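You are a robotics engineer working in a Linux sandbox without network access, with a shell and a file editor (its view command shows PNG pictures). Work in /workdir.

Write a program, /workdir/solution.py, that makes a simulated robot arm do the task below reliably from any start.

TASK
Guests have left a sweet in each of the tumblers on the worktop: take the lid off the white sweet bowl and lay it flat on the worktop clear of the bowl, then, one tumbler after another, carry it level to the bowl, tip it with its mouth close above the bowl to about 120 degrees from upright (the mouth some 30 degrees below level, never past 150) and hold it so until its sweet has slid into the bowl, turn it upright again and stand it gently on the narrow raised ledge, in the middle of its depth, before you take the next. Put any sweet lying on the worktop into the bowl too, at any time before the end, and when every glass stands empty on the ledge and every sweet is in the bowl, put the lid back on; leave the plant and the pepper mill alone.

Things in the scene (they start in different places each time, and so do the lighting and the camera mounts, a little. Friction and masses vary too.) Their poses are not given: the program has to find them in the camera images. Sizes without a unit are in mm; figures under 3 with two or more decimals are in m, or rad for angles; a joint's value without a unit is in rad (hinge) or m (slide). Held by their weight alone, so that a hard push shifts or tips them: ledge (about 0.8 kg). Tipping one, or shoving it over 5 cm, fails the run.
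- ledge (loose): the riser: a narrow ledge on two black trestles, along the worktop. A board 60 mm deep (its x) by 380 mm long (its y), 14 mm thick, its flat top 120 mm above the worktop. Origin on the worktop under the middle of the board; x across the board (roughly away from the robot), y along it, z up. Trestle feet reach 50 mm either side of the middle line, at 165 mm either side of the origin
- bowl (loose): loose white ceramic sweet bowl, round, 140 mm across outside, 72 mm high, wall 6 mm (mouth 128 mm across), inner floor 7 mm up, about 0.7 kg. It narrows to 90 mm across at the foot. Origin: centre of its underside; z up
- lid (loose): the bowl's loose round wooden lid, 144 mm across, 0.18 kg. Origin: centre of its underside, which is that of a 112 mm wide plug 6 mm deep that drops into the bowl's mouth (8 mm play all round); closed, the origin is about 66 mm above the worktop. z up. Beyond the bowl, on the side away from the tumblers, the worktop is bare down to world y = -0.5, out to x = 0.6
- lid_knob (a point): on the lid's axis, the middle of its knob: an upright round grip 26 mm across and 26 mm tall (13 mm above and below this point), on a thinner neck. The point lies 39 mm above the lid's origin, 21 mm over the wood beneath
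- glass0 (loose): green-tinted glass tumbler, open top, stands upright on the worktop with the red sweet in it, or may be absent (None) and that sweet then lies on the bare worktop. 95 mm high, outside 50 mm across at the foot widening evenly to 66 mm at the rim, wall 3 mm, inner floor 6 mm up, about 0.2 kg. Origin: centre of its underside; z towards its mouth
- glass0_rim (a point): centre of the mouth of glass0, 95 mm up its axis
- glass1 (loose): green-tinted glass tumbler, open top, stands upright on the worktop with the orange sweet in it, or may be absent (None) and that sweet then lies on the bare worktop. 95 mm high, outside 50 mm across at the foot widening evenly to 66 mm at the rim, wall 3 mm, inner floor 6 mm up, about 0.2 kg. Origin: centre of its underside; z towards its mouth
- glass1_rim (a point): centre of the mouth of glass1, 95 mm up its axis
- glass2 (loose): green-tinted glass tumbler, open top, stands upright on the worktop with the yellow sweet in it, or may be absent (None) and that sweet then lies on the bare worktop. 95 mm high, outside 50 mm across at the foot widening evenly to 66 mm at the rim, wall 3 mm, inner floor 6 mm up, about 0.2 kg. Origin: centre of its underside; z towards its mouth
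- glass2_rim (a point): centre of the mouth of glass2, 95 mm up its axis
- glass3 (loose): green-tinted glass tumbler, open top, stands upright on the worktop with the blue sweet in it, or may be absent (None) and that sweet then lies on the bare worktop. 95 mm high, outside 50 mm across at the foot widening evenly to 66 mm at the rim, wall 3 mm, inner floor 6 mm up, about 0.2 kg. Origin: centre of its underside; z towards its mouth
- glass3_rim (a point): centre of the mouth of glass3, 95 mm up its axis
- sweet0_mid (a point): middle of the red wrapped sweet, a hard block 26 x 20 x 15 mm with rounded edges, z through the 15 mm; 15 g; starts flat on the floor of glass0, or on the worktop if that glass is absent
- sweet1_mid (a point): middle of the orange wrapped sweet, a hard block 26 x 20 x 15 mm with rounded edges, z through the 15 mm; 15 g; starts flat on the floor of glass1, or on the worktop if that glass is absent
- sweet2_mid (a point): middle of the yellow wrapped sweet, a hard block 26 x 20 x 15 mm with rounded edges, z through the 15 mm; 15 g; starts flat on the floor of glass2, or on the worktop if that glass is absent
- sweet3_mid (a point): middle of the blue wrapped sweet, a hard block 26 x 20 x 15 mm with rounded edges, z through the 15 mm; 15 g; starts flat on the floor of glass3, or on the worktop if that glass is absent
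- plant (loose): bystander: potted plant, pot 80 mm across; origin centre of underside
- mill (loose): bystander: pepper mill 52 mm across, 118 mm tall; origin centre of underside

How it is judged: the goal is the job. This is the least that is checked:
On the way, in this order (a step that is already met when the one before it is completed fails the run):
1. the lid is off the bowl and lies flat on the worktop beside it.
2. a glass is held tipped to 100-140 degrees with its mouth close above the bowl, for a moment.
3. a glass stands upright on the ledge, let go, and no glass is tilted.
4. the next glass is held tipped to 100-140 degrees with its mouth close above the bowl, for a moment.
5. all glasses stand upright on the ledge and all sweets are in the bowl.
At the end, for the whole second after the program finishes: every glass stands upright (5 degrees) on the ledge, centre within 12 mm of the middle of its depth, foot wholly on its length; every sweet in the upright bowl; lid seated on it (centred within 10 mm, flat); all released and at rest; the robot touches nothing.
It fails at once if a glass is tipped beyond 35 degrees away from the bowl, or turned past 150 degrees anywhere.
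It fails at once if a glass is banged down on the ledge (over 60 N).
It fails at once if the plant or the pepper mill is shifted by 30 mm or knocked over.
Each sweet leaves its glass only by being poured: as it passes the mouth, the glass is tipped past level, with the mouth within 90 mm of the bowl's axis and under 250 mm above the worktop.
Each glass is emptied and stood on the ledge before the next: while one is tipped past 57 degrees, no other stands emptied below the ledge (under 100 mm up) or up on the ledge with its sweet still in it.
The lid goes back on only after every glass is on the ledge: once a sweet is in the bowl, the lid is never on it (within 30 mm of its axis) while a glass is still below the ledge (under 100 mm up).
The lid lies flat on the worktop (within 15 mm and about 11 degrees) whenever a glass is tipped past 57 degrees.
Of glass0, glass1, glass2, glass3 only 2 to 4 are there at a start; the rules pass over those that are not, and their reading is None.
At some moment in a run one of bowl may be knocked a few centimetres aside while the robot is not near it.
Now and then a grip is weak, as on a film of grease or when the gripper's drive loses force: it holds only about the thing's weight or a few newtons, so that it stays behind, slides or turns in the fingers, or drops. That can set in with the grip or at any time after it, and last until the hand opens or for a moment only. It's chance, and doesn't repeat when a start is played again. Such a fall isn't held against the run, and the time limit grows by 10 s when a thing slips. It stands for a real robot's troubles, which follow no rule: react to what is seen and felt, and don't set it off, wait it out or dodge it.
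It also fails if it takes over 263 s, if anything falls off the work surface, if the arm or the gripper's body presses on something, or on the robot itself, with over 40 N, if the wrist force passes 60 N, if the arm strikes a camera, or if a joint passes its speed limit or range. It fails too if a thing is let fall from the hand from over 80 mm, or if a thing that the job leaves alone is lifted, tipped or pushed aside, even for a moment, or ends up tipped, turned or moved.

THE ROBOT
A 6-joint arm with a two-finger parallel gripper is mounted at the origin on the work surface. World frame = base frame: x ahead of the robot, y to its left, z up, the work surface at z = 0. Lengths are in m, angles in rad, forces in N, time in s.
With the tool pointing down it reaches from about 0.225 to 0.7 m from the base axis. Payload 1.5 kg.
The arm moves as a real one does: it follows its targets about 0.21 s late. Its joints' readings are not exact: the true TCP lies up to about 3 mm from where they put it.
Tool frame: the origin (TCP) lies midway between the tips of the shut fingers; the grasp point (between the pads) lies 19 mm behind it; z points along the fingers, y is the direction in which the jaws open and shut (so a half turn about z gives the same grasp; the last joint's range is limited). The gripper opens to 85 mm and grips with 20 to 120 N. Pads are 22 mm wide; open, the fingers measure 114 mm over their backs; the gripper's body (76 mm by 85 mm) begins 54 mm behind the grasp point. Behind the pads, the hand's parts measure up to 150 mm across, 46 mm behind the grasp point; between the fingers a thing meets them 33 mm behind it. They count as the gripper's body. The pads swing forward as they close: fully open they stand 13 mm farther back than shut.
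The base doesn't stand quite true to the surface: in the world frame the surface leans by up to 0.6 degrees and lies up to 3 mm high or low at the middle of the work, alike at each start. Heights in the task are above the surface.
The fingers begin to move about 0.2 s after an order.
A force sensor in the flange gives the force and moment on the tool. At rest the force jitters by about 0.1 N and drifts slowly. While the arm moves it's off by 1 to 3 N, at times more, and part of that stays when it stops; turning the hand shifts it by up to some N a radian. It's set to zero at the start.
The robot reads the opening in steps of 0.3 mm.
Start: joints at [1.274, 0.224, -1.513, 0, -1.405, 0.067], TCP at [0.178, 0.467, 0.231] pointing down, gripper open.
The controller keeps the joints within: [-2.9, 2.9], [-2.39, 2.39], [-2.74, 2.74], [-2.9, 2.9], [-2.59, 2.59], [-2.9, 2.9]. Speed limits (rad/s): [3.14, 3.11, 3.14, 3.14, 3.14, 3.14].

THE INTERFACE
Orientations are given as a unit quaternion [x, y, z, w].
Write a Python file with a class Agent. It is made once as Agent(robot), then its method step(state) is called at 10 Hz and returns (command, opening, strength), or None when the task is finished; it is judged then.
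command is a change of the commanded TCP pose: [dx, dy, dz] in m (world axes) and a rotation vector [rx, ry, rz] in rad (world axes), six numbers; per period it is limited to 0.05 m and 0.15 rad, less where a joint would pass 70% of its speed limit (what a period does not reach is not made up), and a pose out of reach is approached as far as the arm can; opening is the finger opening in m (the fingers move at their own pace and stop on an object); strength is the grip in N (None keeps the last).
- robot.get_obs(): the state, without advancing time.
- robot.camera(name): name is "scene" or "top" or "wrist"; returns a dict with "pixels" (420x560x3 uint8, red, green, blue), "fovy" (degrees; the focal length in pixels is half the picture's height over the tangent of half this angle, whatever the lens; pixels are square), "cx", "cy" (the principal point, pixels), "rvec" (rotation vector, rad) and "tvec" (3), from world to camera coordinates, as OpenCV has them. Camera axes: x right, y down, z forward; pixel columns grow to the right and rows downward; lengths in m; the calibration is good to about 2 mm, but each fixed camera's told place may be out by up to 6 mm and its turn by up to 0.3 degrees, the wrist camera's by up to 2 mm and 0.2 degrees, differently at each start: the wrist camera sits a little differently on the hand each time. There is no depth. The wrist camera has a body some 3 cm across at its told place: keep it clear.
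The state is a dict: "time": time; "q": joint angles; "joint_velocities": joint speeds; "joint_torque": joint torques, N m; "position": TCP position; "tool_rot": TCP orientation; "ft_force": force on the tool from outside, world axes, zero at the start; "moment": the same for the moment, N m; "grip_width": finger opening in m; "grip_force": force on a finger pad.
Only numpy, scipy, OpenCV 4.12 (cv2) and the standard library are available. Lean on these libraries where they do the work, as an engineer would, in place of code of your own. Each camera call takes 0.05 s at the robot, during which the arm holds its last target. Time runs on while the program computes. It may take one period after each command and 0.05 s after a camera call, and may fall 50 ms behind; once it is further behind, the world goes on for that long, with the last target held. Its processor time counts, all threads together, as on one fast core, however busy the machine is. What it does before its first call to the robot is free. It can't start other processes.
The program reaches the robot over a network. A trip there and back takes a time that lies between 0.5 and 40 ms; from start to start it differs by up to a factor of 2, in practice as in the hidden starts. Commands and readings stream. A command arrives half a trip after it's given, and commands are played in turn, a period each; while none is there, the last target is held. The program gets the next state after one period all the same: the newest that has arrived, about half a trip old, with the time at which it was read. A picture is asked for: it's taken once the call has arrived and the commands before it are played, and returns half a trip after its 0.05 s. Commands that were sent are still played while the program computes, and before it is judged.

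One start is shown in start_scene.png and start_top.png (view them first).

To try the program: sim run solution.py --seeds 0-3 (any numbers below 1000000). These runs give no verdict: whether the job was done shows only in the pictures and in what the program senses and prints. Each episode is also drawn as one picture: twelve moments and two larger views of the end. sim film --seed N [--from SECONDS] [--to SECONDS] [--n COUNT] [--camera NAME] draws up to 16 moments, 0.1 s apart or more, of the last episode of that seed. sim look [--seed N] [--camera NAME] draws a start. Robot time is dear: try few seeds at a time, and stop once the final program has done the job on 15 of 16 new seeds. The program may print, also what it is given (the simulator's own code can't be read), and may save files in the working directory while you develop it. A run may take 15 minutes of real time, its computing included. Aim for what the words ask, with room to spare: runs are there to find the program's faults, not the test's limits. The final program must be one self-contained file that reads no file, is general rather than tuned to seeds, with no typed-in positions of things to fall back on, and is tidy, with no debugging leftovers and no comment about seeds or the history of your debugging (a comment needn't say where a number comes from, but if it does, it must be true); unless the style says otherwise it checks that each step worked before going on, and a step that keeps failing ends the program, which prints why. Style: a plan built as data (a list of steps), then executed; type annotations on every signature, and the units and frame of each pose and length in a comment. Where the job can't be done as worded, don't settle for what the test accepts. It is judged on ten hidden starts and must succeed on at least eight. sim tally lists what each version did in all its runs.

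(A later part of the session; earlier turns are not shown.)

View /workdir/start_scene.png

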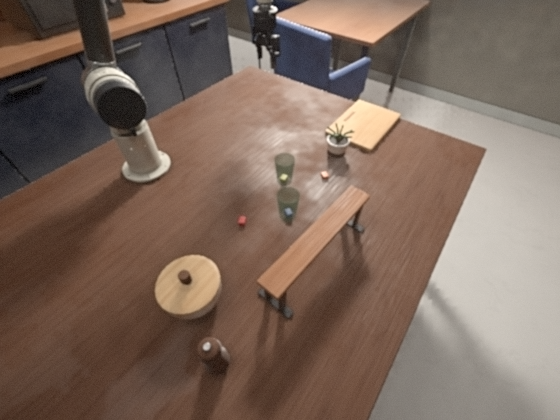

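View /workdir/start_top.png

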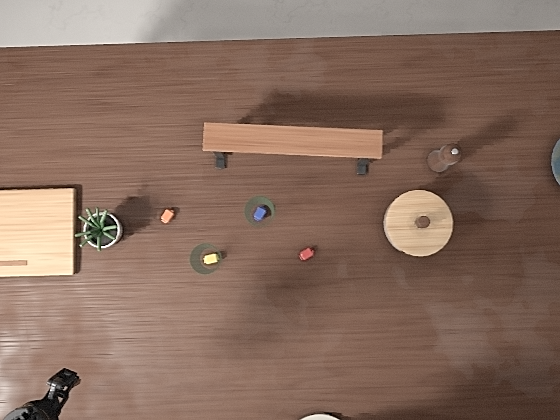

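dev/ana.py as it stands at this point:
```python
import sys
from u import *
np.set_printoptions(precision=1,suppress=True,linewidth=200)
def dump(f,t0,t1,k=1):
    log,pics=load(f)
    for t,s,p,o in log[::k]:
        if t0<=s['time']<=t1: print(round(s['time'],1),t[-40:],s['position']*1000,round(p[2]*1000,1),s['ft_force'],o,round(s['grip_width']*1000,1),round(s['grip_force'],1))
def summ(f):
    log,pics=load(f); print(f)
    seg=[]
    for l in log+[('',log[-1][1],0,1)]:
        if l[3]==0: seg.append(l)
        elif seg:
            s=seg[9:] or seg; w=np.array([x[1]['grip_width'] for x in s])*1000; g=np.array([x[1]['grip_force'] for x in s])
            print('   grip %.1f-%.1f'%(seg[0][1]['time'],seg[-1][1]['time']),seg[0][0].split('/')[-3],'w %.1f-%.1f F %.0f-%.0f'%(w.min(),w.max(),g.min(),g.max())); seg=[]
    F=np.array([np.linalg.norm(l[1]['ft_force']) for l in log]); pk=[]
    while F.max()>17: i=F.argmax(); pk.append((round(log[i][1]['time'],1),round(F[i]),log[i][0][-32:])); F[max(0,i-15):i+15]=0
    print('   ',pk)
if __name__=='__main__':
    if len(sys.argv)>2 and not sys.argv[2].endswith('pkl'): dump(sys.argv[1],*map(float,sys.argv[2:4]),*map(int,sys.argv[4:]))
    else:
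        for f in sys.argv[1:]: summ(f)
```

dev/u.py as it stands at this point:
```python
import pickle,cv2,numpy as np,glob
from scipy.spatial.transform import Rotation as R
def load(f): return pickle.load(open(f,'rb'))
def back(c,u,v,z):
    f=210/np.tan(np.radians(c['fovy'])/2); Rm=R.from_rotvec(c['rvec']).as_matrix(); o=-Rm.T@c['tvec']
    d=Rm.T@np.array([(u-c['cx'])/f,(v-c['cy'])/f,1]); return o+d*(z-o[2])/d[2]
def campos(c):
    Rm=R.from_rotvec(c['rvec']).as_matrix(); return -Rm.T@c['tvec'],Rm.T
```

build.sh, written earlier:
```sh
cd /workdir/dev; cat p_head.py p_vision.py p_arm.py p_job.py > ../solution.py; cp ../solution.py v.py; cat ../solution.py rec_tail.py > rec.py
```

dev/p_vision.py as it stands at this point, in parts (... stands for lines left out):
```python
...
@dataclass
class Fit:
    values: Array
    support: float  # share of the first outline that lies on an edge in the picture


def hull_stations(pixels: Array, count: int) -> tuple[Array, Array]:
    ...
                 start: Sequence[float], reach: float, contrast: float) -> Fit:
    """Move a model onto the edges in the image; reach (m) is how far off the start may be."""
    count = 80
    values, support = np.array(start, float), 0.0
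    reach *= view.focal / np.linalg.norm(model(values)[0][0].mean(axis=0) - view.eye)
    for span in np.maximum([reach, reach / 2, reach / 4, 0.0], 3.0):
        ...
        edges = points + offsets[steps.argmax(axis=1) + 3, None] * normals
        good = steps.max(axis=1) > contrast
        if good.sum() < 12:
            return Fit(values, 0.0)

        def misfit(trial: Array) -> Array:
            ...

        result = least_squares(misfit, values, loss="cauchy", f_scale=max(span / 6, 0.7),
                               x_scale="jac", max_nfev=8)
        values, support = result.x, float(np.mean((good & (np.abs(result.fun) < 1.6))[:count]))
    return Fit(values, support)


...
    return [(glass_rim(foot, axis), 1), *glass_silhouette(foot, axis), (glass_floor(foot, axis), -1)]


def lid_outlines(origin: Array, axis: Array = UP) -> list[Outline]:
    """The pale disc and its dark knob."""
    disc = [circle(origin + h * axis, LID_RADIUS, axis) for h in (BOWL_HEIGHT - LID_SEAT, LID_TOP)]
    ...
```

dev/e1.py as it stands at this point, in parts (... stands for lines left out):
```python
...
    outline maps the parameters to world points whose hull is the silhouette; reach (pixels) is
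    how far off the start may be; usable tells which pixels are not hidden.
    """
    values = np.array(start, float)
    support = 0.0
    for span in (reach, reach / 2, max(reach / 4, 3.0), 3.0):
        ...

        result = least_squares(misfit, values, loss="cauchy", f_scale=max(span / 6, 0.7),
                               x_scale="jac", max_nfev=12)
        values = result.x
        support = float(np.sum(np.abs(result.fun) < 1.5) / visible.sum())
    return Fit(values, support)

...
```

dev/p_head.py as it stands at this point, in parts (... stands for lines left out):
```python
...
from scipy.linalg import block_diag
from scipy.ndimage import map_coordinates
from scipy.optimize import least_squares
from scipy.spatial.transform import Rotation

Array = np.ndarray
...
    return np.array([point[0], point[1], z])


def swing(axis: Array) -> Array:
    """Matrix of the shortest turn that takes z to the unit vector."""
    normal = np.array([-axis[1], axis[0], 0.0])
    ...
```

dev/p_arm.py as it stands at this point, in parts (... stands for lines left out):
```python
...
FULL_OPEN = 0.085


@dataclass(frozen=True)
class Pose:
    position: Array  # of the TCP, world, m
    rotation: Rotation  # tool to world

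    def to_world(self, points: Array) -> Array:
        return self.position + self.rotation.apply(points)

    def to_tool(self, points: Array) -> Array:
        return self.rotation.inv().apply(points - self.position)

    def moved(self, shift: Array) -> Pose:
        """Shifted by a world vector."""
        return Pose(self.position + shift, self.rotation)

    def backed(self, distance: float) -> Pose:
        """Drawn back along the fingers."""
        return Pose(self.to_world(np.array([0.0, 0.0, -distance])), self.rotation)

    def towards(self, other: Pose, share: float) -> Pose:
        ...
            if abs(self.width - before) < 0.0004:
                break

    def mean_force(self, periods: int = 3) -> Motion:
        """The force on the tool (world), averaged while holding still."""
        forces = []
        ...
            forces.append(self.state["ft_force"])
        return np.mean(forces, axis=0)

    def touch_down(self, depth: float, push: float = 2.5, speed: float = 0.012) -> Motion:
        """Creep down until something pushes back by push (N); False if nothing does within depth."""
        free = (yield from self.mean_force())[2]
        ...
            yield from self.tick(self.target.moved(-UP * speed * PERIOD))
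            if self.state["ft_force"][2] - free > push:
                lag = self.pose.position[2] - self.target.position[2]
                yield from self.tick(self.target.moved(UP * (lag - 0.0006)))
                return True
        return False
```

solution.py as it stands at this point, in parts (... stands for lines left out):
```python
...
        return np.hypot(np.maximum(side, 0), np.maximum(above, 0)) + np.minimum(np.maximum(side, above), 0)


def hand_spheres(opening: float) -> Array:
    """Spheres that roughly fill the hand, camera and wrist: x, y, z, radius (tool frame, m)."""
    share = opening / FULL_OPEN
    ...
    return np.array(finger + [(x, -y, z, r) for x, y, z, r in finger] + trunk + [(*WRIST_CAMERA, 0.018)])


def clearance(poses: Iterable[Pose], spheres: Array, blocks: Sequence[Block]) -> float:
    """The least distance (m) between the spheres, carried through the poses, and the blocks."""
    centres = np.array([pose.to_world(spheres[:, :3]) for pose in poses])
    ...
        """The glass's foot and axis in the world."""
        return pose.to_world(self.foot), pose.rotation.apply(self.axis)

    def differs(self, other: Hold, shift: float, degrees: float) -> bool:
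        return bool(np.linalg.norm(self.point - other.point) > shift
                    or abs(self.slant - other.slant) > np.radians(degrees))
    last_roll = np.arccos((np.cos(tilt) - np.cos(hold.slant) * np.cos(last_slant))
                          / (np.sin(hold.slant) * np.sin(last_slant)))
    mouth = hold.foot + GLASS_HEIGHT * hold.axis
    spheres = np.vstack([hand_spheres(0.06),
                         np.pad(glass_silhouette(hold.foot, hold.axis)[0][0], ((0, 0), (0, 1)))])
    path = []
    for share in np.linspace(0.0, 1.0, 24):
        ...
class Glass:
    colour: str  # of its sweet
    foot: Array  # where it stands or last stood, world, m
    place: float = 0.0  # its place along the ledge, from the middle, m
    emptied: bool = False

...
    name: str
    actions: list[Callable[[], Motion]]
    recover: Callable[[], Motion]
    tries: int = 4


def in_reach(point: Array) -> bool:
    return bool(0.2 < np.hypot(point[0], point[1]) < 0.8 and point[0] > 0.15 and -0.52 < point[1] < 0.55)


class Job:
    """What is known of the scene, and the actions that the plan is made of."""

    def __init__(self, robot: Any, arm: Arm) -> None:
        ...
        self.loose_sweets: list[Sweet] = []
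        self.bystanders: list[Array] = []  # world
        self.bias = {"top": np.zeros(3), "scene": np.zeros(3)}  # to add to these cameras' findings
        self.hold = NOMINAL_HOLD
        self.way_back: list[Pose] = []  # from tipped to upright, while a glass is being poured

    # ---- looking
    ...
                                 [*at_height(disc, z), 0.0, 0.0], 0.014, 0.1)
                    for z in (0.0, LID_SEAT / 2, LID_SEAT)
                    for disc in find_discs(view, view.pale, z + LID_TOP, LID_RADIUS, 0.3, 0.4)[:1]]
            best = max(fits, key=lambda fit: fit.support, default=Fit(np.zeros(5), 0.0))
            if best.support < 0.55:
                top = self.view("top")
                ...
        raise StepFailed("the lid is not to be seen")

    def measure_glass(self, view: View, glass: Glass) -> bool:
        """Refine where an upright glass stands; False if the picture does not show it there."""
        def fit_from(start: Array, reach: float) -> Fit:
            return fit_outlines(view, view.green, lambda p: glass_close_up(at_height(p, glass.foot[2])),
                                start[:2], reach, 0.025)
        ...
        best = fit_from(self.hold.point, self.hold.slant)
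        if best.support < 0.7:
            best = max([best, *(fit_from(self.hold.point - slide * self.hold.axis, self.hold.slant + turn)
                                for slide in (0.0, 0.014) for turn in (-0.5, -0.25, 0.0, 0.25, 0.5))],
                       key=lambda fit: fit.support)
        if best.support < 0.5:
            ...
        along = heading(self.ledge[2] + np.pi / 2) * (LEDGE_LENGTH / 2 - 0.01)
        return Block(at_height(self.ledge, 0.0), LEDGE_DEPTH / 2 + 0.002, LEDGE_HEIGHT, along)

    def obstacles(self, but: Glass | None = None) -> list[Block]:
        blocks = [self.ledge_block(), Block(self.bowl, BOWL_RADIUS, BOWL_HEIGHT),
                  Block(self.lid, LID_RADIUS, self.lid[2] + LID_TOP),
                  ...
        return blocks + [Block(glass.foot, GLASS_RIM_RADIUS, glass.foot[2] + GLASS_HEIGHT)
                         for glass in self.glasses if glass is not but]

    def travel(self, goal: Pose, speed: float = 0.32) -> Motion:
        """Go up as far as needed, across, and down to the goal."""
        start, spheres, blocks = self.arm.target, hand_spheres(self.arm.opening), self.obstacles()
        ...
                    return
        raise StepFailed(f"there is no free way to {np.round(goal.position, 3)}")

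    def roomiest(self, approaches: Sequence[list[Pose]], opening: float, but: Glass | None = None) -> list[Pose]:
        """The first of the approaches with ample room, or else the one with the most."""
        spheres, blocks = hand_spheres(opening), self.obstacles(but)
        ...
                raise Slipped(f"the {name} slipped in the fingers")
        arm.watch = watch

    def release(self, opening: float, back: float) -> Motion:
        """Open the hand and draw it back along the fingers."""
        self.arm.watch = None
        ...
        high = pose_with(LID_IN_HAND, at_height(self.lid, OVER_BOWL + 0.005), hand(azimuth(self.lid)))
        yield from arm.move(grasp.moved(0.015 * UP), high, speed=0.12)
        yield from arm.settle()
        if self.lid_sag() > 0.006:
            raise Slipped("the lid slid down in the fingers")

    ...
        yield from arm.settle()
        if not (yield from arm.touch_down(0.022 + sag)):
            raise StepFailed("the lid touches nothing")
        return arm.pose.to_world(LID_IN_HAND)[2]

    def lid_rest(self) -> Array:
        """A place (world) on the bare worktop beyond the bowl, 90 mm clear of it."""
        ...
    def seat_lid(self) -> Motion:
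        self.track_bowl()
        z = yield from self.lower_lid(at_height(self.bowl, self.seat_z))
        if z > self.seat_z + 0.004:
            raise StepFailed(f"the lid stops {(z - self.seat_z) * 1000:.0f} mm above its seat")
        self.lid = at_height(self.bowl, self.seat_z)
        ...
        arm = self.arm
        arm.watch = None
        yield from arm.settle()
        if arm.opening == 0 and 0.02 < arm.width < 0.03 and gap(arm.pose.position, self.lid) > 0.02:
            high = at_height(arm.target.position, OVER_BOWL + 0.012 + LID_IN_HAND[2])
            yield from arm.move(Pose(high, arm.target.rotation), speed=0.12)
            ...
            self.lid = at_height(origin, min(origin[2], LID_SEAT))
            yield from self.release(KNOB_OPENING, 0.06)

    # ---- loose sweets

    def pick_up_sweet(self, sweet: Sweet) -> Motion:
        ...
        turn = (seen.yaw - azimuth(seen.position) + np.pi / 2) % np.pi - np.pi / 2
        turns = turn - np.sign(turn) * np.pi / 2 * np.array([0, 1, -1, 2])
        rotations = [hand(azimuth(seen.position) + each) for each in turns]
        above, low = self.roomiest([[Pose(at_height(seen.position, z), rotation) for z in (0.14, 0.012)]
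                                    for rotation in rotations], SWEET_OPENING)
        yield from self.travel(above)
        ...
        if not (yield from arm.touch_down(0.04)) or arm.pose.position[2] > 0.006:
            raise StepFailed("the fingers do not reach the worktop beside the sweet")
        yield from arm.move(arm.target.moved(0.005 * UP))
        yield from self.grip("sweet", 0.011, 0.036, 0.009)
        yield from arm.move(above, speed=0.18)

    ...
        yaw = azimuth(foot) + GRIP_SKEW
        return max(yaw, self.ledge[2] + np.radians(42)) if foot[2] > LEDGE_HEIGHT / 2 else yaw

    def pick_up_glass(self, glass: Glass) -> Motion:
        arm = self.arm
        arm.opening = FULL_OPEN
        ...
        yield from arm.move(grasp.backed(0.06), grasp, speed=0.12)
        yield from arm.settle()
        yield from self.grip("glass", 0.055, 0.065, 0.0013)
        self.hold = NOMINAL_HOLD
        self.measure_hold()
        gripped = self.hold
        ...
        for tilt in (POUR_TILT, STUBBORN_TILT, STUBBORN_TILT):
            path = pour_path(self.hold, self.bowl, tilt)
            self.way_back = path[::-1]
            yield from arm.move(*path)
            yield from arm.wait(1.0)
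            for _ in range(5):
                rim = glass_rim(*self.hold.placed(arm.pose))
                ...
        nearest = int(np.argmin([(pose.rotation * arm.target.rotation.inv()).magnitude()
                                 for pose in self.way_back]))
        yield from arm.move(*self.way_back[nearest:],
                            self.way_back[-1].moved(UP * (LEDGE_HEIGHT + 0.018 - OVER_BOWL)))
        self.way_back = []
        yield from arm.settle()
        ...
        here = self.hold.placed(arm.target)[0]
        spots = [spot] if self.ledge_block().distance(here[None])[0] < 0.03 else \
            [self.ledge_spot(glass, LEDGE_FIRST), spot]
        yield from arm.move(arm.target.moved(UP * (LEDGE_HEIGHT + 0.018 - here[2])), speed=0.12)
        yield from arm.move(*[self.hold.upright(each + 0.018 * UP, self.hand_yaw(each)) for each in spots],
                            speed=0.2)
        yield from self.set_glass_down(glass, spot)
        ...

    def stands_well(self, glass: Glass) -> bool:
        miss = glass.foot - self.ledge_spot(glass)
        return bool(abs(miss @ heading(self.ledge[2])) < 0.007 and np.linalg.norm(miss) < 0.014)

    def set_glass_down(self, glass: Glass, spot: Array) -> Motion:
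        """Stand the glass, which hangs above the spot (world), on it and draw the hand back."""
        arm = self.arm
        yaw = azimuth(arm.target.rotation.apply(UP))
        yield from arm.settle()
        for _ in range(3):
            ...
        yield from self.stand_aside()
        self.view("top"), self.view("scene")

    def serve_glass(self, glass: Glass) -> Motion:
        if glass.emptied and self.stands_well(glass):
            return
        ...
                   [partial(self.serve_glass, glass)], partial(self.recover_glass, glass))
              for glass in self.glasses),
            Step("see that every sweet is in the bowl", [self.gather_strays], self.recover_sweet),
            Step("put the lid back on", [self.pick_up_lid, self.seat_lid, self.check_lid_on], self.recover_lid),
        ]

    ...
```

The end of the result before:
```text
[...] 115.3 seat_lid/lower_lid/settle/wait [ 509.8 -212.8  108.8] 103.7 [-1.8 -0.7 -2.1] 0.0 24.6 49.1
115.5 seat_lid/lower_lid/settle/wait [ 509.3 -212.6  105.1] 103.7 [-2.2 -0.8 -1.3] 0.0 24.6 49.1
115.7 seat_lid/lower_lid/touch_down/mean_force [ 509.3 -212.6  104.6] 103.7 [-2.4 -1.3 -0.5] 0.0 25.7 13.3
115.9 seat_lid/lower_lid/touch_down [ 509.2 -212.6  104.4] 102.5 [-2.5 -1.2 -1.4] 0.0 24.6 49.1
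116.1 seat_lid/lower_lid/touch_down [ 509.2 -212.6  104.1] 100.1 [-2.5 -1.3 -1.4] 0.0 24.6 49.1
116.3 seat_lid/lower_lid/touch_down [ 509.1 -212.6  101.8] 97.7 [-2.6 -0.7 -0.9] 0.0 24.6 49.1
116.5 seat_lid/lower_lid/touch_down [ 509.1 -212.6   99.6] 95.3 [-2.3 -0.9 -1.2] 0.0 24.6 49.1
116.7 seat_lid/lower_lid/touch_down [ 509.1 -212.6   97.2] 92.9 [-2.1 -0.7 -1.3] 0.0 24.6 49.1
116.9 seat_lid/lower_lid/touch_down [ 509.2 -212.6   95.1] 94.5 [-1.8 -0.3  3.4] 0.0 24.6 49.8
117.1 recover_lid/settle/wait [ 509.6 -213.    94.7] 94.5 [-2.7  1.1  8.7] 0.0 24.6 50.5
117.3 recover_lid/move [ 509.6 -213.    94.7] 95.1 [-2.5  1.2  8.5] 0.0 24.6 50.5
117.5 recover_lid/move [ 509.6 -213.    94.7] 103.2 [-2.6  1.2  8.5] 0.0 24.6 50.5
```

```bash
cd /workdir/dev; python3 ana.py rec/084549_719.pkl 43.5 46.8; python3 - <<'E'
from u import *
log,pics=load('rec/084631_951.pkl')
for t,s,p,o in log:
    if 8.3<s['time']<15.2 and (s['grip_force']<45 or s['time']>14): print(round(s['time'],1),t[-30:],(s['position']*1000).round(1),s['ft_force'].round(1),s['grip_width'],round(s['grip_force'],1))
E
python3 ana.py rec/084549_719.pkl 36 43.5 4;python3 ana.py rec/084549_719.pkl 59.5 61.2
```

```text
43.5 gather_sweet/pick_up_sweet/touch_down [532.9 322.3  15.2] 10.8 [ 3.9 -4.3  0.5] 0.048 47.9 0.0
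43.6 gather_sweet/pick_up_sweet/touch_down [532.9 322.3  14. ] 9.6 [ 3.9 -4.4  0.4] 0.048 47.9 0.0
43.7 gather_sweet/pick_up_sweet/touch_down [532.9 322.3  12.8] 8.4 [ 3.8 -4.1  0.4] 0.048 47.9 0.0
43.8 gather_sweet/pick_up_sweet/touch_down [532.9 322.3  11.6] 7.2 [ 4.4 -4.4  0.3] 0.048 47.9 0.0
43.9 gather_sweet/pick_up_sweet/touch_down [532.9 322.3  10.4] 6.0 [ 4.6 -4.8  0.1] 0.048 47.9 0.0
44.0 gather_sweet/pick_up_sweet/touch_down [532.9 322.3   9.2] 4.8 [ 4.7 -5.1  0.6] 0.048 47.9 0.0
44.1 gather_sweet/pick_up_sweet/touch_down [532.9 322.3   8. ] 3.6 [ 4.6 -5.   0.1] 0.048 47.9 0.0
44.2 gather_sweet/pick_up_sweet/touch_down [532.9 322.3   6.8] 2.4 [ 4.6 -4.7  0.3] 0.048 47.9 0.0
44.3 gather_sweet/pick_up_sweet/touch_down [532.9 322.3   5.6] 1.2 [ 3.8 -4.5  0. ] 0.048 47.9 0.0
44.4 gather_sweet/pick_up_sweet/touch_down [532.9 322.3   4.4] -0.0 [ 3.8 -4.2  0.1] 0.048 47.9 0.0
44.5 gather_sweet/pick_up_sweet/touch_down [532.9 322.3   3.2] -1.2 [ 4.5 -4.3 -0.1] 0.048 47.9 0.0
44.6 gather_sweet/pick_up_sweet/touch_down [532.9 322.3   2. ] -2.4 [ 4.1 -5.2  0.7] 0.048 47.9 0.0
44.7 gather_sweet/pick_up_sweet/touch_down [532.9 322.3   0.8] -3.6 [ 4.1 -4.6  0. ] 0.048 47.9 0.0
44.8 gather_sweet/pick_up_sweet/touch_down [532.9 322.3  -0.4] -4.8 [ 3.9 -4.4  0.1] 0.048 47.9 0.0
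44.9 gather_sweet/pick_up_sweet/touch_down [532.9 322.3  -1.6] -6.0 [ 4.5 -4.4  0. ] 0.048 47.9 0.0
45.0 gather_sweet/pick_up_sweet/touch_down [532.9 322.2  -1.8] -2.4 [ 3.  -5.4 11.5] 0.048 47.9 5.8
45.1 gather_sweet/pick_up_sweet/move [532.9 322.3  -1.9] -2.1 [ 0.5 -6.7 20.9] 0.048 47.9 10.5
45.2 gather_sweet/pick_up_sweet/move [532.9 322.3  -1.9] -1.2 [ 0.7 -6.9 21.1] 0.048 47.9 10.6
45.3 gather_sweet/pick_up_sweet/move [532.9 322.3  -1.9] 0.1 [ 0.3 -6.8 21. ] 0.048 47.9 10.6
45.4 gather_sweet/pick_up_sweet/move [532.9 322.3  -1.9] 1.5 [ 0.3 -6.6 21.1] 0.048 47.9 10.6
45.5 gather_sweet/pick_up_sweet/move [532.9 322.2  -1.9] 2.4 [ 0.4 -6.8 21.1] 0.048 47.9 10.6
45.6 gather_sweet/pick_up_sweet/move [532.9 322.3  -1.9] 2.6 [ 0.5 -6.8 21.1] 0.048 47.9 10.6
45.7 weet/pick_up_sweet/grip/set_fingers/wait [532.9 322.3  -1.8] 2.6 [ 2.8 -5.6 12.2] 0.0 47.9 6.1
45.8 weet/pick_up_sweet/grip/set_fingers/wait [532.9 322.3  -1.8] 2.6 [ 3.2 -5.5  9.6] 0.0 47.9 4.7
45.9 weet/pick_up_sweet/grip/set_fingers/wait [532.9 322.2  -1.7] 2.6 [ 4.6 -4.5  7.4] 0.0 47.9 3.7
46.0 weet/pick_up_sweet/grip/set_fingers/wait [532.7 318.9  -0.6] 2.6 [  5.4 -16.3  19.9] 0.0 37.5 9.9
46.1 her_sweet/pick_up_sweet/grip/set_fingers [533.1 319.3   0.6] 2.6 [  2.2 -20.8  25.2] 0.0 22.2 10.8
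46.2 her_sweet/pick_up_sweet/grip/set_fingers [533.1 319.4   0.9] 2.6 [  2.5 -12.8  21.8] 0.0 18.7 54.5
46.3 gather_sweet/pick_up_sweet/move [533.1 319.4   0.9] 3.5 [  2.6 -12.8  21.8] 0.0 18.7 54.5
46.4 gather_sweet/pick_up_sweet/move [533.1 319.4   0.9] 7.5 [  2.5 -12.6  21.8] 0.0 18.7 54.5
46.5 gather_sweet/pick_up_sweet/move [533.1 319.4   0.9] 16.1 [  2.6 -12.6  21.7] 0.0 18.7 54.5
46.6 gather_sweet/pick_up_sweet/move [533.1 319.4   1. ] 29.3 [  4.5 -11.7   6.4] 0.0 18.7 50.2
46.7 gather_sweet/pick_up_sweet/move [532.1 320.3   2.6] 45.6 [ 3.6 -3.8 -1.7] 0.0 18.7 49.3
8.4 pick_up_lid/move [ 450.5 -211.2   91.9] [-5.   1.2  0.7] 0.026025 4.6
8.5 pick_up_lid/move [ 450.5 -211.2   91.9] [-5.3  1.   0.7] 0.026025 4.1
8.6 pick_up_lid/move [ 450.1 -211.    91.9] [-4.6  1.3  0.5] 0.026025 4.0
14.1 _lid_down/lower_lid/touch_down [ 344.9 -417.7   33.6] [-5.6  3.  -1.2] 0.024637 49.1
14.2 _lid_down/lower_lid/touch_down [ 344.9 -417.7   32.4] [-5.5  3.  -1.3] 0.024637 49.1
14.2 _lid_down/lower_lid/touch_down [ 344.9 -417.7   31.2] [-5.6  3.  -0.7] 0.024637 49.1
14.3 _lid_down/lower_lid/touch_down [ 344.9 -417.7   30. ] [-6.   2.8 -1.1] 0.024637 49.1
14.4 _lid_down/lower_lid/touch_down [ 344.9 -417.7   28.9] [-6.2  3.3  0.9] 0.024637 49.5
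14.6 _lid_down/lower_lid/touch_down [ 345.  -417.8   28.7] [-6.8  5.9 12.7] 0.024637 50.4
14.7 _down/release/set_fingers/wait [ 345.  -417.8   28.7] [-8.7  8.7 23.2] 0.024637 51.4
14.8 _down/release/set_fingers/wait [ 345.  -417.8   28.7] [-8.6  8.8 23.1] 0.024637 51.4
14.8 _down/release/set_fingers/wait [ 345.  -417.8   28.7] [-8.8  9.  23.2] 0.024637 51.4
14.9 _down/release/set_fingers/wait [ 344.9 -417.7   28.2] [-7.   3.5 -0.4] 0.035393999999999995 0.0
15.1 y_lid_down/release/set_fingers [ 345.  -417.7   28.2] [-6.5  3.1  0.2] 0.050315 0.0
15.2 y_lid_down/release/set_fingers [ 345.  -417.7   28.2] [-6.4  2.5  0.3] 0.060030999999999994 0.0
36.3 eet/measure_bowl/look_from/travel/settle [ 461.9 -167.1  195.5] 194.5 [ 4.6 -6.  -0.4] 0.032737999999999996 32.6 0.0
36.9 weet/pick_up_sweet/look_from/travel/move [ 460.3 -166.1  195. ] 194.5 [ 4.2 -7.2  0.2] 0.048 43.4 0.0
37.3 weet/pick_up_sweet/look_from/travel/move [468.6 -95.2 195.2] 194.5 [ 4.1 -6.8  0.6] 0.048 47.9 0.0
37.7 weet/pick_up_sweet/look_from/travel/move [481.6  25.5 195.8] 194.5 [ 3.4 -5.6  0.5] 0.048 47.9 0.0
38.1 weet/pick_up_sweet/look_from/travel/move [498.1 148.8 196.5] 194.5 [ 3.5 -3.2 -0.6] 0.048 47.9 0.0
38.5 weet/pick_up_sweet/look_from/travel/move [513.7 271.4 196.4] 151.0 [ 3.2 -1.6  1.5] 0.048 47.9 0.0
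38.9 ck_up_sweet/look_from/travel/settle/wait [518.2 306.6 150.4] 142.1 [ 3.  -1.4  0.1] 0.048 47.9 0.0
39.3 gather_sweet/pick_up_sweet/travel/move [518.4 308.2 143.2] 142.1 [ 2.6 -1.   0.2] 0.048 47.9 0.0
39.7 gather_sweet/pick_up_sweet/travel/move [518.3 308.8 139.5] 142.1 [ 3.6 -2.2  0.3] 0.048 47.9 0.0
40.1 gather_sweet/pick_up_sweet/travel/move [527.9 317.7 139.5] 141.5 [ 3.6 -3.5 -0.3] 0.048 47.9 0.0
40.5 r_sweet/pick_up_sweet/travel/settle/wait [532.1 321.7 138.9] 140.0 [ 4.  -4.5  0.3] 0.048 47.9 0.0
40.9 gather_sweet/pick_up_sweet/move [532.9 322.2 140.2] 127.0 [ 3.5 -4.1 -0.1] 0.048 47.9 0.0
41.3 gather_sweet/pick_up_sweet/move [533.7 322.8 116.9] 65.4 [ 5.  -4.2  0.4] 0.048 47.9 0.0
41.7 gather_sweet/pick_up_sweet/move [532.9 322.3  54.2] 24.9 [ 4.3 -5.1 -0.4] 0.048 47.9 0.0
42.1 gather_sweet/pick_up_sweet/settle/wait [532.9 322.3  26. ] 24.0 [ 4.6 -4.8 -0. ] 0.048 47.9 0.0
42.5 gather_sweet/pick_up_sweet/touch_down [533.  322.3  24.7] 22.8 [ 4.4 -4.9  0.2] 0.048 47.9 0.0
42.9 gather_sweet/pick_up_sweet/touch_down [532.9 322.3  22.3] 18.0 [ 4.2 -4.9  0.2] 0.048 47.9 0.0
43.3 gather_sweet/pick_up_sweet/touch_down [532.9 322.3  17.6] 13.2 [ 4.6 -4.2  0.4] 0.048 47.9 0.0
59.6 serve_glass/pick_up_glass/settle/wait [459.7  14.6  53.3] 51.7 [ 0.8 -2.5  5.3] 0.085 85.0 0.0
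59.7 serve_glass/pick_up_glass/settle/wait [461.   15.3  52.6] 51.7 [ 1.5 -1.8  4.7] 0.085 85.0 0.0
59.8 serve_glass/pick_up_glass/settle [461.5  15.4  52.4] 51.7 [ 0.6 -2.4  4.6] 0.085 85.0 0.0
59.9 lass/pick_up_glass/grip/set_fingers/wait [461.8  15.4  52.4] 51.7 [ 1.1 -2.7  4.5] 0.0 85.0 0.0
60.0 lass/pick_up_glass/grip/set_fingers/wait [461.9  15.5  52.4] 51.7 [ 1.1 -2.5  4.7] 0.0 85.0 0.0
60.1 lass/pick_up_glass/grip/set_fingers/wait [461.9  15.5  52.3] 51.7 [ 1.4 -2.6  4.5] 0.0 85.0 0.0
60.2 lass/pick_up_glass/grip/set_fingers/wait [461.9  15.5  52.3] 51.7 [ 1.4 -2.4  4.5] 0.0 75.0 0.0
60.3 rve_glass/pick_up_glass/grip/set_fingers [462.   15.6  52.5] 51.7 [-4.6 -2.3 18.5] 0.0 61.1 30.2
60.4 rve_glass/pick_up_glass/grip/set_fingers [462.7  15.3  52.8] 51.7 [ 0.7 -2.1  5.5] 0.0 60.4 53.3
60.5 serve_glass/pick_up_glass/move [462.7  15.3  52.8] 52.3 [ 0.6 -1.9  5.6] 0.0 60.4 53.3
60.6 serve_glass/pick_up_glass/move [462.7  15.3  52.8] 54.9 [ 0.6 -2.3  5.6] 0.0 60.4 53.3
60.8 serve_glass/pick_up_glass/move [462.7  15.3  52.8] 60.5 [ 0.6 -2.3  5.6] 0.0 60.4 53.3
60.9 serve_glass/pick_up_glass/move [462.8  15.3  52.8] 69.2 [ 1.5 -3.3  6.6] 0.0 60.4 53.3
61.0 serve_glass/pick_up_glass/move [462.   15.4  53.9] 79.8 [ 1.5 -2.6  2.2] 0.0 60.4 53.7
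61.0 serve_glass/pick_up_glass/move [462.7  15.   60.2] 91.1 [ 1.  -2.6  2. ] 0.0 60.4 53.8
61.1 serve_glass/pick_up_glass/move [463.8  14.5  69.2] 102.3 [ 1.2 -2.1  2.2] 0.0 60.4 53.8
```

```bash
cd /workdir/dev; python3 - <<'E'
import re
def sub(s,a,b):
    assert s.count(a)==1,(a,s.count(a)); return s.replace(a,b)
def between(s,a,b,new):
    i=s.index(a); j=s.index(b,i); return s[:i]+new+s[j:]
s=open('p_vision.py').read()
s=sub(s,'''    support: float  # share of the first outline that lies on an edge in the picture
''','''    supports: Array  # for each outline, the share of it that lies on an edge in the picture

    @property
    def support(self) -> float:
        return float(self.supports[0])
''')
s=sub(s,"values, support = np.array(start, float), 0.0","values = np.array(start, float)")
s=sub(s,"return Fit(values, 0.0)","return Fit(values, np.zeros(len(outlines)))")
s=sub(s,'''        values, support = result.x, float(np.mean((good & (np.abs(result.fun) < 1.6))[:count]))
    return Fit(values, support)''','''        values = result.x
    return Fit(values, (good & (np.abs(result.fun) < 1.6)).reshape(-1, count).mean(axis=1))''')
s=sub(s,'''def lid_outlines(''','''def fit_free_glass(view: View, foot: Array, axis: Array, reach: float) -> tuple[float, Array, Array]:
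    """Fit a glass that may lie any way, from a guess; returns support, foot and axis (world)."""
    frame = swing(axis)

    def placed(values: Array) -> tuple[Array, Array]:
        leaning = frame @ unit(np.append(values[3:], 1.0))
        return values[:3] - GLASS_HEIGHT / 2 * leaning, leaning
    fit = fit_outlines(view, view.green, lambda values: glass_close_up(*placed(values))[:2],
                       [*(foot + GLASS_HEIGHT / 2 * axis), 0.0, 0.0], reach, 0.025)
    return float(fit.supports.mean()), *placed(fit.values)


def green_patch(view: View, known: Sequence[Array]) -> Array | None:
    """Middle (pixels) of the largest green patch in reach outside the known hulls (world points)."""
    mask = np.uint8(view.green > 0.03)
    for points in known:
        cv2.fillConvexPoly(mask, cv2.convexHull(np.int32(view.project(points))), 0)
    size = 0.012 * view.focal / view.eye[2]  # pixels
    mask = cv2.morphologyEx(mask, cv2.MORPH_OPEN, np.ones((int(size / 2) + 1,) * 2))
    _, _, stats, middles = cv2.connectedComponentsWithStats(mask)
    patches = [(area, middle) for area, middle in zip(stats[1:, cv2.CC_STAT_AREA], middles[1:])
               if area > 5 * size ** 2 and in_reach(view.on_plane(middle, GLASS_HEIGHT / 2))]
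    return max(patches, key=lambda patch: patch[0])[1] if patches else None


def lid_outlines(''')
open('p_vision.py','w').write(s)

s=open('p_head.py').read()
s=sub(s,'''def swing(''','''def in_reach(point: Array) -> bool:
    """Whether a world point is on the part of the worktop that the arm can work on."""
    return bool(0.2 < np.hypot(point[0], point[1]) < 0.8 and point[0] > 0.15 and -0.52 < point[1] < 0.55)


def swing(''')
open('p_head.py','w').write(s)

s=open('p_arm.py').read()
s=sub(s,"(lag - 0.0006)","lag")
s=sub(s,"def touch_down(self, depth: float, push: float = 2.5, speed: float = 0.012)","def touch_down(self, depth: float, push: float = 2.5, speed: float = 0.010)")
s=sub(s,"def mean_force(self, periods: int = 3)","def mean_force(self, periods: int = 2)")
open('p_arm.py','w').write(s)

s=open('p_job.py').read()
s=between(s,"def in_reach(","class Job","")
s=sub(s,'''def hand_spheres(''','''@dataclass
class Basin:
    """The open bowl as an obstacle: a hollow shell."""
    centre: Array  # world, m

    def distance(self, points: Array) -> Array:
        # The middle of the wall as (radius, height), m.
        heights = np.linspace(0.004, BOWL_HEIGHT - 0.003, 20)
        wall = np.column_stack([np.interp(heights, [0.004, 0.03, 0.069], [0.042, 0.058, 0.067]), heights])
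        section = np.column_stack([np.linalg.norm((points - self.centre)[:, :2], axis=1), points[:, 2]])
        return cdist(section, wall).min(axis=1) - 0.003


Obstacle = Block | Basin
WORKTOP = Block(np.zeros(3), 2.0, 0.0)


def hand_spheres(''')
s=sub(s,"blocks: Sequence[Block]) -> float","blocks: Sequence[Obstacle]) -> float")
s=sub(s,'''    def differs(''','''    def spheres(self) -> Array:
        """Spheres that roughly fill the hand and the glass: x, y, z, radius (tool frame, m)."""
        surface = glass_silhouette(self.foot, self.axis)[0][0][::4]
        return np.vstack([hand_spheres(0.06), np.pad(surface, ((0, 0), (0, 1)))])

    def differs(''')
s=between(s,"    spheres = np.vstack([hand_spheres(0.06),\n","    path = []","    spheres = hold.spheres()\n")
s=sub(s,'''    place: float = 0.0''','''    axis: Array = field(default_factory=UP.copy)  # towards its mouth, world
    place: float = 0.0''')
s=sub(s,"    tries: int = 4","    tries: int = 5")
s=sub(s,'''        self.hold = NOMINAL_HOLD
        self.way_back''','''        self.gripped_at = arm.target  # where the hand last closed on something
        self.hold = NOMINAL_HOLD
        self.way_back''')
s=sub(s,"default=Fit(np.zeros(5), 0.0))","default=Fit(np.zeros(5), np.zeros(1)))")
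s=sub(s,'''        """Refine where an upright glass stands; False if the picture does not show it there."""
''','''        """Refine where a glass is; False if the picture does not show it there."""
        if tilt_of(glass.axis) > 0:
            support, foot, axis = fit_free_glass(view, glass.foot, glass.axis, 0.008)
            if support > 0.5:
                glass.foot, glass.axis = foot, axis
            return support > 0.5

''')
s=sub(s,"for turn in (-0.5, -0.25, 0.0, 0.25, 0.5))]","for turn in np.arange(-1.0, 0.6, 0.25))]")
s=between(s,"    def obstacles(","    def travel(",'''    def obstacles(self, but: Glass | None = None) -> list[Obstacle]:
        blocks = [self.ledge_block(), Basin(self.bowl), Block(self.lid, LID_RADIUS, self.lid[2] + LID_TOP),
                  Block(self.lid, KNOB_RADIUS, self.lid[2] + LID_KNOB + 0.013)]
        blocks += [Block(place, 0.06, 0.14) for place in self.bystanders]
        return blocks + [Block(glass.foot, GLASS_RIM_RADIUS, glass.foot[2] + GLASS_HEIGHT)
                         for glass in self.glasses if glass is not but]

''')
s=between(s,"    def roomiest(","    def release(",'''    def roomiest(self, approaches: Sequence[list[Pose]], spheres: Array, blocks: Sequence[Obstacle]) -> int:
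        """Index of the first reachable approach with ample room, or else of the one with the most."""
        best, most = None, -0.003
        for index, corners in enumerate(approaches):
            room = clearance(densify(corners), spheres, blocks)
            above = at_height(corners[0].position, 0.22)
            if room > most and self.arm.can_follow([Pose(above, hand(azimuth(above))), *corners]):
                best, most = index, room
                if room > 0.016:
                    break
        if best is None:
            raise StepFailed("there is no room for the hand")
        return best

    def grip(self, name: str, least: float, most: float, tolerance: float) -> Motion:
        """Close on a thing of this width (m), then watch for the width to change by the tolerance."""
        arm = self.arm
        self.gripped_at = arm.pose
        yield from arm.set_fingers(0.0, GRIP)
        width = arm.width
        if not least < width < most:
            raise StepFailed(f"the fingers closed to {width * 1000:.0f} mm on the {name}")
        if arm.state["grip_force"] < GRIP / 2:
            raise Slipped(f"the grip on the {name} is weak")

        def watch() -> None:
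            if abs(arm.width - width) > tolerance:
                raise Slipped(f"the {name} slipped in the fingers")
        arm.watch = watch

    def lifted(self) -> bool:
        """Whether the hand has left the place where it closed."""
        return bool(np.linalg.norm(self.arm.pose.position - self.gripped_at.position) > 0.004)

''')
s=sub(s,'''        return arm.pose.to_world(LID_IN_HAND)[2]
''','''        return arm.pose.to_world(LID_IN_HAND)[2] - self.lid_sag()
''')
s=sub(s,'''        if self.lid_sag() > 0.006:''','''        if self.lid_sag() > 0.008:''')
s=sub(s,"if z > self.seat_z + 0.004:","if z > self.seat_z + 0.0035:")
s=between(s,'''        if arm.opening == 0 and 0.02 < arm.width < 0.03''',"    # ---- loose sweets",'''        if arm.opening > 0:
            return
        origin = arm.pose.to_world(LID_IN_HAND)
        if self.lifted() and 0.02 < arm.width < 0.03 and self.lid_hangs():
            yield from arm.move(arm.target.moved(UP * (OVER_BOWL + 0.015 - origin[2])), speed=0.12)
            yield from self.lay_lid_down()
        else:
            self.lid = at_height(origin, min(origin[2], LID_SEAT))
            yield from self.release(KNOB_OPENING, 0.06)

    def lid_hangs(self) -> bool:
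        try:
            return self.lid_sag() < 0.02
        except Slipped:
            return False

''')
s=between(s,"        above, low = self.roomiest(","        yield from self.grip(\"sweet\"",'''        approaches = [[Pose(at_height(seen.position, z), rotation) for z in (0.14, 0.014)] for rotation in rotations]
        above, low = approaches[self.roomiest(approaches, hand_spheres(SWEET_OPENING), self.obstacles())]
        yield from self.travel(above)
        yield from arm.move(low.moved(0.008 * UP), speed=0.18)
        yield from arm.settle()
        if not (yield from arm.touch_down(0.036, speed=0.012)) or arm.pose.position[2] > 0.006:
            raise StepFailed("the fingers do not reach the worktop beside the sweet")
        # Lift right off, as the joints stick, and come back leaving room for the pads' forward swing.
        grasp = Pose(at_height(low.position, arm.pose.position[2] + 0.006), low.rotation)
        yield from arm.move(grasp.moved(0.012 * UP))
        yield from arm.move(grasp)
        yield from arm.settle()
''')
s=between(s,"    def pick_up_glass(","    def pour(",'''    def grasps(self, glass: Glass) -> list[tuple[Hold, Pose]]:
        """Ways to grip the glass, the preferred first; the later ones serve after a fall."""
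        holds = [NOMINAL_HOLD] + [Hold(GLASS_GRIP_POINT - 0.012 * Hold(GLASS_GRIP_POINT, slant).axis, slant)
                                  for slant in np.radians([55, 40])]
        turns = np.radians([0, *(sign * size for size in range(12, 180, 12) for sign in (1, -1))])
        if tilt_of(glass.axis) == 0:
            rotations = [hand(self.hand_yaw(glass.foot) + turn, 0.0) for turn in turns[:12]]
        else:
            leaning = Rotation.from_matrix(swing(glass.axis))
            rotations = [leaning * hand(azimuth(glass.axis) + turn, 0.0) for turn in turns]
        return [(hold, pose_with(hold.foot, glass.foot, rotation * Rotation.from_euler("y", hold.slant)))
                for hold in holds for rotation in rotations]

    def pick_up_glass(self, glass: Glass) -> Motion:
        arm = self.arm
        self.track_bowl()
        arm.opening = FULL_OPEN if gap(glass.foot, self.bowl) > BOWL_RADIUS else 0.076
        grasps = self.grasps(glass)
        self.hold, grasp = grasps[self.roomiest([[pose.backed(0.08), pose] for _, pose in grasps],
                                                hand_spheres(arm.opening), [WORKTOP, *self.obstacles(glass)])]
        if not self.measure_glass((yield from self.look_from(grasp.backed(0.08))), glass):
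            raise StepFailed("the glass is not where it was seen")
        grasp = pose_with(self.hold.point, glass.foot + GLASS_GRIP_HEIGHT * glass.axis, grasp.rotation)
        yield from arm.move(grasp.backed(0.06), grasp, speed=0.12)
        yield from arm.settle()
        yield from self.grip("glass", 0.055, 0.067, 0.0011)
        self.measure_hold()
        gripped = self.hold
        lowest = glass_silhouette(glass.foot, glass.axis)[0][0][:, 2].min()
        yield from arm.move(grasp.moved(UP * max(OVER_BOWL - lowest, 0.018)), speed=0.12)
        if tilt_of(glass.axis) > 0:
            yield from self.right_glass(glass)
        yield from arm.settle()
        self.measure_hold()
        if self.hold.differs(gripped, 0.006, 8):
            raise Slipped("the glass moved in the fingers as it was lifted")

    def right_glass(self, glass: Glass) -> Motion:
        """Turn a fallen glass upright in the air, by way of fingers-down."""
        high = at_height(self.arm.target.position, 0.19)
        middle = at_height(high, 0.0) * np.clip(np.hypot(*high[:2]), 0.42, 0.54) / np.hypot(*high[:2])
        yield from self.arm.move(Pose(high, self.arm.target.rotation),
                                 Pose(at_height(middle, 0.19), hand(azimuth(middle), np.radians(15))),
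                                 self.hold.upright(at_height(middle, 0.12), self.hand_yaw(middle)), speed=0.15)
        glass.foot, glass.axis = middle, UP

''')
s=sub(s,"            yield from arm.move(*path)\n            yield from arm.wait(1.0)","            yield from arm.move(*path, turn_rate=1.35)\n            yield from arm.wait(1.0)")
s=sub(s,"(LEDGE_HEIGHT + 0.018 - OVER_BOWL)))","(LEDGE_HEIGHT + 0.018 - OVER_BOWL)), turn_rate=1.35)")
s=sub(s,'''        yield from arm.move(arm.target.moved(UP * (LEDGE_HEIGHT + 0.018 - here[2])), speed=0.12)
''','''        if here[2] < LEDGE_HEIGHT + 0.014:
            yield from arm.move(arm.target.moved(UP * (LEDGE_HEIGHT + 0.018 - here[2])), speed=0.12)
''')
s=sub(s,"        return bool(abs(miss @ heading(self.ledge[2])) < 0.007 and np.linalg.norm(miss) < 0.014)","        return bool(abs(miss @ heading(self.ledge[2])) < 0.007 and np.linalg.norm(miss) < 0.014\n                    and tilt_of(glass.axis) == 0)")
s=between(s,"        yaw = azimuth(arm.target.rotation.apply(UP))","    def serve_glass(",'''        yaw = azimuth(arm.target.rotation.apply([0.0, 1.0, 0.0])) + np.pi / 2
        yield from arm.settle()
        for _ in range(3):
            before = self.hold
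            self.measure_hold()
            yield from arm.move(self.hold.upright(spot + 0.009 * UP, yaw), speed=0.1)
            yield from arm.settle()
            if not self.hold.differs(before, 0.002, 2):
                break
        arm.watch = None
        touched = yield from arm.touch_down(0.019)
        glass.foot, glass.axis = at_height(spot, self.hold.placed(arm.pose)[0][2] if touched else spot[2]), UP
        yield from self.release(FULL_OPEN, 0.085)
        yield from arm.settle()

    def park_glass(self, glass: Glass) -> Motion:
        """Stand the glass on the nearest free place, to get a new grip on it."""
        arm = self.arm
        self.measure_hold()
        here = self.hold.placed(arm.pose)[0]
        along = (here - self.ledge_spot(glass, 0.0)) @ heading(self.ledge[2] + np.pi / 2)
        spots = [self.ledge_spot(glass, np.clip(along, LEDGE_FIRST, glass.place))]
        if not (glass.emptied and gap(here, spots[0]) < 0.1):
            blocks = self.obstacles(glass)
            spots = [at_height(here, 0.0), *(spot for radius in np.arange(0.04, 0.25, 0.035)
                                             for spot in circle(at_height(here, 0.0), radius, count=12))]
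            spots = [spot for spot in spots if 0.38 < np.hypot(*spot[:2]) < 0.66 and in_reach(spot)
                     and gap(spot, self.bowl) > BOWL_RADIUS + 0.08
                     and min(block.distance(spot[None] + 0.01 * UP)[0] for block in blocks) > 0.055]
            approaches = [[self.hold.upright(at_height(spot, z), self.hand_yaw(spot))
                           for spot, z in ((here, here[2]), (spot, here[2]), (spot, 0.0))] for spot in spots]
            spots = [spots[self.roomiest([each[1:] for each in approaches], self.hold.spheres(), blocks)]]
        spot = spots[0]
        if gap(here, spot) > 0.005:
            z = max(here[2], spot[2] + 0.018, OVER_BOWL if gap(here, self.bowl) < 0.1 else 0.0)
            yaw = azimuth(arm.target.rotation.apply([0.0, 1.0, 0.0])) + np.pi / 2
            yield from arm.move(self.hold.upright(at_height(here, z), yaw),
                                self.hold.upright(at_height(spot, z), self.hand_yaw(spot)), speed=0.2)
        if here[2] > spot[2] + 0.04:
            yield from arm.move(self.hold.upright(spot + 0.03 * UP, self.hand_yaw(spot)), speed=0.15)
        yield from self.set_glass_down(glass, spot)

    def recover_glass(self, glass: Glass) -> Motion:
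        """Stand the glass down for a new grip if it is still in the hand; else find it."""
        arm = self.arm
        arm.watch = None
        if arm.opening == 0 and arm.width > 0.05 and self.lifted():
            least = arm.width - 0.008

            def watch() -> None:
                if arm.width < least:
                    raise Slipped("the glass has left the fingers")
            arm.watch = watch
            try:
                yield from self.turn_upright(glass) if self.way_back else arm.settle()
                yield from self.park_glass(glass)
                return
            except Slipped as failure:
                print(f"{arm.state['time']:5.1f} s  {failure}")
                arm.watch = None
                yield from arm.settle()
                if arm.width > 0.05:
                    raise
        self.way_back = []
        if arm.opening == 0:
            yield from arm.set_fingers(FULL_OPEN)
            clear = arm.target.backed(0.03 if self.lifted() else 0.08)
            yield from arm.move(clear, clear.moved(0.06 * UP), speed=0.15)
        yield from self.find_glass(glass)

    def find_glass(self, glass: Glass) -> Motion:
        """Find a glass that may have fallen: roughly from above, then with the wrist camera."""
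        yield from self.stand_aside()
        self.track_bowl()
        others = [(other.foot, 0.045, 0.1) for other in self.glasses if other is not glass]
        others += [(at_height(place, 0.0), 0.075, 0.13) for place in self.bystanders]

        def known(shift: Array) -> list[Array]:
            return [np.vstack([circle(foot - shift + z * UP, radius) for z in (0.0, height)])
                    for foot, radius, height in others]

        def middle_seen(view: View, shift: Array) -> Array:
            pixel = green_patch(view, known(shift))
            if pixel is None:
                raise StepFailed("the glass is nowhere to be seen")
            high = view.on_plane(pixel, LEDGE_HEIGHT + GLASS_HEIGHT / 2) + shift
            on_ledge = self.ledge_block().distance(at_height(high, 0.0)[None])[0] < 0
            return high if on_ledge else view.on_plane(pixel, 0.042) + shift

        middle = middle_seen(self.view("top"), self.bias["top"])
        slant = np.radians(25 if np.hypot(*middle[:2]) > 0.6 else 0)
        view = yield from self.look_from(viewpoint(middle, 0.3, hand(azimuth(middle) + slant, slant)))
        middle = middle_seen(view, np.zeros(3))
        axes = [UP] + [np.sin(tilt) * heading(yaw) + np.cos(tilt) * UP for tilt in np.radians([40, 85, 120])
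                       for yaw in np.radians(np.arange(0, 360, 45))]
        support, foot, axis = max((fit_free_glass(view, middle - GLASS_HEIGHT / 2 * axis, axis, 0.016)
                                   for axis in axes), key=lambda found: found[0])
        if support < 0.45:
            raise StepFailed("the glass's shape is not to be made out")
        if tilt_of(axis) < np.radians(9):
            floor = 0.007 if gap(foot, self.bowl) < BOWL_RADIUS else LEDGE_HEIGHT if foot[2] > 0.07 else 0.0
            foot, axis = view.on_plane(view.project(foot), floor), UP
        glass.foot, glass.axis = foot, axis
        self.measure_glass(view, glass)

    def confirm_glass(self, glass: Glass) -> Motion:
        """See from above that the glass still stands in its place, and put it back if not."""
        view, seen = self.view("top"), glass.foot - self.bias["top"]
        fit = fit_outlines(view, view.green, lambda p: glass_silhouette(at_height(p, seen[2])), seen[:2], 0.01, 0.02)
        if self.stands_well(glass) and (fit.support < 0.5 or gap(fit.values, seen) > 0.008):
            yield from self.find_glass(glass)
        yield from self.serve_glass(glass)

''')
s=sub(s,'''            Step("put the lid back on"''','''            *(Step(f"see that glass {number} still stands on the ledge", [partial(self.confirm_glass, glass)],
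                   partial(self.recover_glass, glass)) for number, glass in enumerate(self.glasses, 1)),
            Step("put the lid back on"''')
open('p_job.py','w').write(s)
s=open('p_head.py').read()
s=sub(s,"from scipy.spatial.transform","from scipy.spatial.distance import cdist\nfrom scipy.spatial.transform")
open('p_head.py','w').write(s)
E
cat > inj_tail.py <<'E'

# development only: fault injection. FAULTS[k] = (phase substring, ticks into it, kind)
_Rec=Agent
class Agent(_Rec):
    def __init__(s,robot):
        super().__init__(robot); s.f=list(FAULTS); s.n=0; s.left=0
    def step(s,st):
        c=super().step(st)
        if c is None: return c
        if s.f and not s.left and s.f[0][0] in s.log[-1][0]:
            s.n+=1
            if s.n>s.f[0][1]:
                k=s.f.pop(0); s.n=0; s.left=k[2]; s.w=st['grip_width']+k[3]; print('INJECT',round(st['time'],1),k)
        if s.left: s.left-=1; return c[0],s.w,c[2]
        return c
E
sh build.sh; python3 -c "
from v import *
print((hand(.3,.9).inv()*(hand(.3)*Rotation.from_euler('y',.9))).magnitude(), azimuth(hand(.3,.9).apply([0,1,0]))+np.pi/2)"
mk(){ (cat rec.py; echo "FAULTS=$2"; cat inj_tail.py) > $1; }
mk i1.py "[('serve_glass/pour/move',8,4,.012),('stand_on_ledge/move',9,4,.012)]"
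mk i2.py "[('pour/wait',4,4,.012)]"
mk i3.py "[('lay_lid_down/lower_lid/move',6,4,.012),('drop_sweet/travel/move',8,4,.012),('pour/move',28,1,.0025)]"
cd ..; sim run dev/i1.py --seeds 0 > dev/o1 & sim run dev/i2.py --seeds 2 > dev/o2 & sim run dev/i3.py --seeds 3 > dev/o3; wait; cat dev/o1 dev/o2 dev/o3
```

```text
9.412373634839028e-17 0.30000000000000004
seed 0: ran (94.47 s, 1.9 s of it while the program computed)
  peaks (forces smoothed over 0.04 s; joint_speed as a share of its limit): {'wrist_N': 18.1, 'joint_speed': 0.52}
  printed:
      0.1 s  done: survey the worktop
      3.4 s  done: measure the ledge
     17.4 s  done: take the lid off
     19.4 s  done: measure the bowl
     37.4 s  done: put the loose blue sweet in the bowl
     56.9 s  done: put the loose red sweet in the bowl
    INJECT 64.8 ('serve_glass/pour/move', 8, 4, 0.012)
     65.0 s  failed: empty the glass with the orange sweet and stand it on the ledge: the glass slipped in the fingers
     65.5 s  the glass has left the fingers
     77.9 s  failed: empty the glass with the orange sweet and stand it on the ledge: the glass is not where it was seen
     92.1 s  failed: empty the glass with the orange sweet and stand it on the ledge: the arm cannot reach [ 0.516 -0.215  0.14 ]
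     92.5 s  failed: empty the glass with the orange sweet and stand it on the ledge: the arm cannot reach [ 0.492 -0.051  0.142]
     92.9 s  failed: empty the glass with the orange sweet and stand it on the ledge: the arm cannot reach [ 0.492 -0.051  0.142]
    Giving up: could not empty the glass with the orange sweet and stand it on the ledge in 5 tries.
    REC /workdir/dev/rec/085050_719.pkl miss [[-208.5, -92.0, -120.0], [-232.4, 315.5, -120.0]] lid [ -88.5 -171.   -63.6]
seed 0 drawn, picture: /workdir/pics/film_22_0.png
1 run
seed 2: ran (106.1 s, 3.2 s of it while the program computed)
  peaks (forces smoothed over 0.04 s; joint_speed as a share of its limit): {'wrist_N': 34.92, 'joint_speed': 0.5}
  printed:
      0.1 s  done: survey the worktop
      3.4 s  done: measure the ledge
     17.5 s  done: take the lid off
     19.5 s  done: measure the bowl
     39.8 s  done: put the loose blue sweet in the bowl
     56.7 s  done: put the loose orange sweet in the bowl
    INJECT 69.4 ('pour/wait', 4, 4, 0.012)
     69.7 s  failed: empty the glass with the yellow sweet and stand it on the ledge: the glass slipped in the fingers
     70.1 s  the glass has left the fingers
     80.7 s  failed: empty the glass with the yellow sweet and stand it on the ledge: there is no room for the hand
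     88.3 s  failed: empty the glass with the yellow sweet and stand it on the ledge: there is no room for the hand
     96.0 s  failed: empty the glass with the yellow sweet and stand it on the ledge: there is no room for the hand
    103.7 s  failed: empty the glass with the yellow sweet and stand it on the ledge: there is no room for the hand
    Giving up: could not empty the glass with the yellow sweet and stand it on the ledge in 5 tries.
    REC /workdir/dev/rec/085108_489.pkl miss [[-152.9, -155.3, -63.5], [-214.8, 323.2, -120.0]] lid [-113.  -194.   -63.7]
seed 2 drawn, picture: /workdir/pics/film_24_2.png
1 run
seed 3: ran (188.57 s, 0.57 s of it while the program computed)
  peaks (forces smoothed over 0.04 s; joint_speed as a share of its limit): {'wrist_N': 25.9, 'joint_speed': 0.52}
  printed:
      0.1 s  done: survey the worktop
      3.4 s  done: measure the ledge
    INJECT 9.8 ('lay_lid_down/lower_lid/move', 6, 4, 0.012)
     10.2 s  failed: take the lid off: the lid's knob slipped in the fingers
     26.3 s  done: take the lid off
     28.4 s  done: measure the bowl
    INJECT 41.5 ('drop_sweet/travel/move', 8, 4, 0.012)
     41.8 s  failed: put the loose orange sweet in the bowl: the sweet slipped in the fingers
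     67.4 s  done: put the loose orange sweet in the bowl
    INJECT 77.7 ('pour/move', 28, 1, 0.0025)
     78.0 s  failed: empty the glass with the blue sweet and stand it on the ledge: the glass slipped in the fingers
    110.0 s  done: empty the glass with the blue sweet and stand it on the ledge
    118.1 s  failed: empty the glass with the yellow sweet and stand it on the ledge: the glass slipped in the fingers
    146.3 s  done: empty the glass with the yellow sweet and stand it on the ledge
    170.6 s  done: empty the glass with the red sweet and stand it on the ledge
    173.1 s  done: see that every sweet is in the bowl
    173.1 s  done: see that glass 1 still stands on the ledge
    173.1 s  done: see that glass 2 still stands on the ledge
    173.1 s  done: see that glass 3 still stands on the ledge
    186.9 s  done: put the lid back on
    REC /workdir/dev/rec/085233_929.pkl miss [[-0.7, 1.3, -0.1], [-0.1, 1.1, 0.7], [-0.4, 0.9, 1.9]] lid [ 0.2 -0.4 -0.1]
seed 3 drawn, picture: /workdir/pics/film_23_3.png
1 run
```

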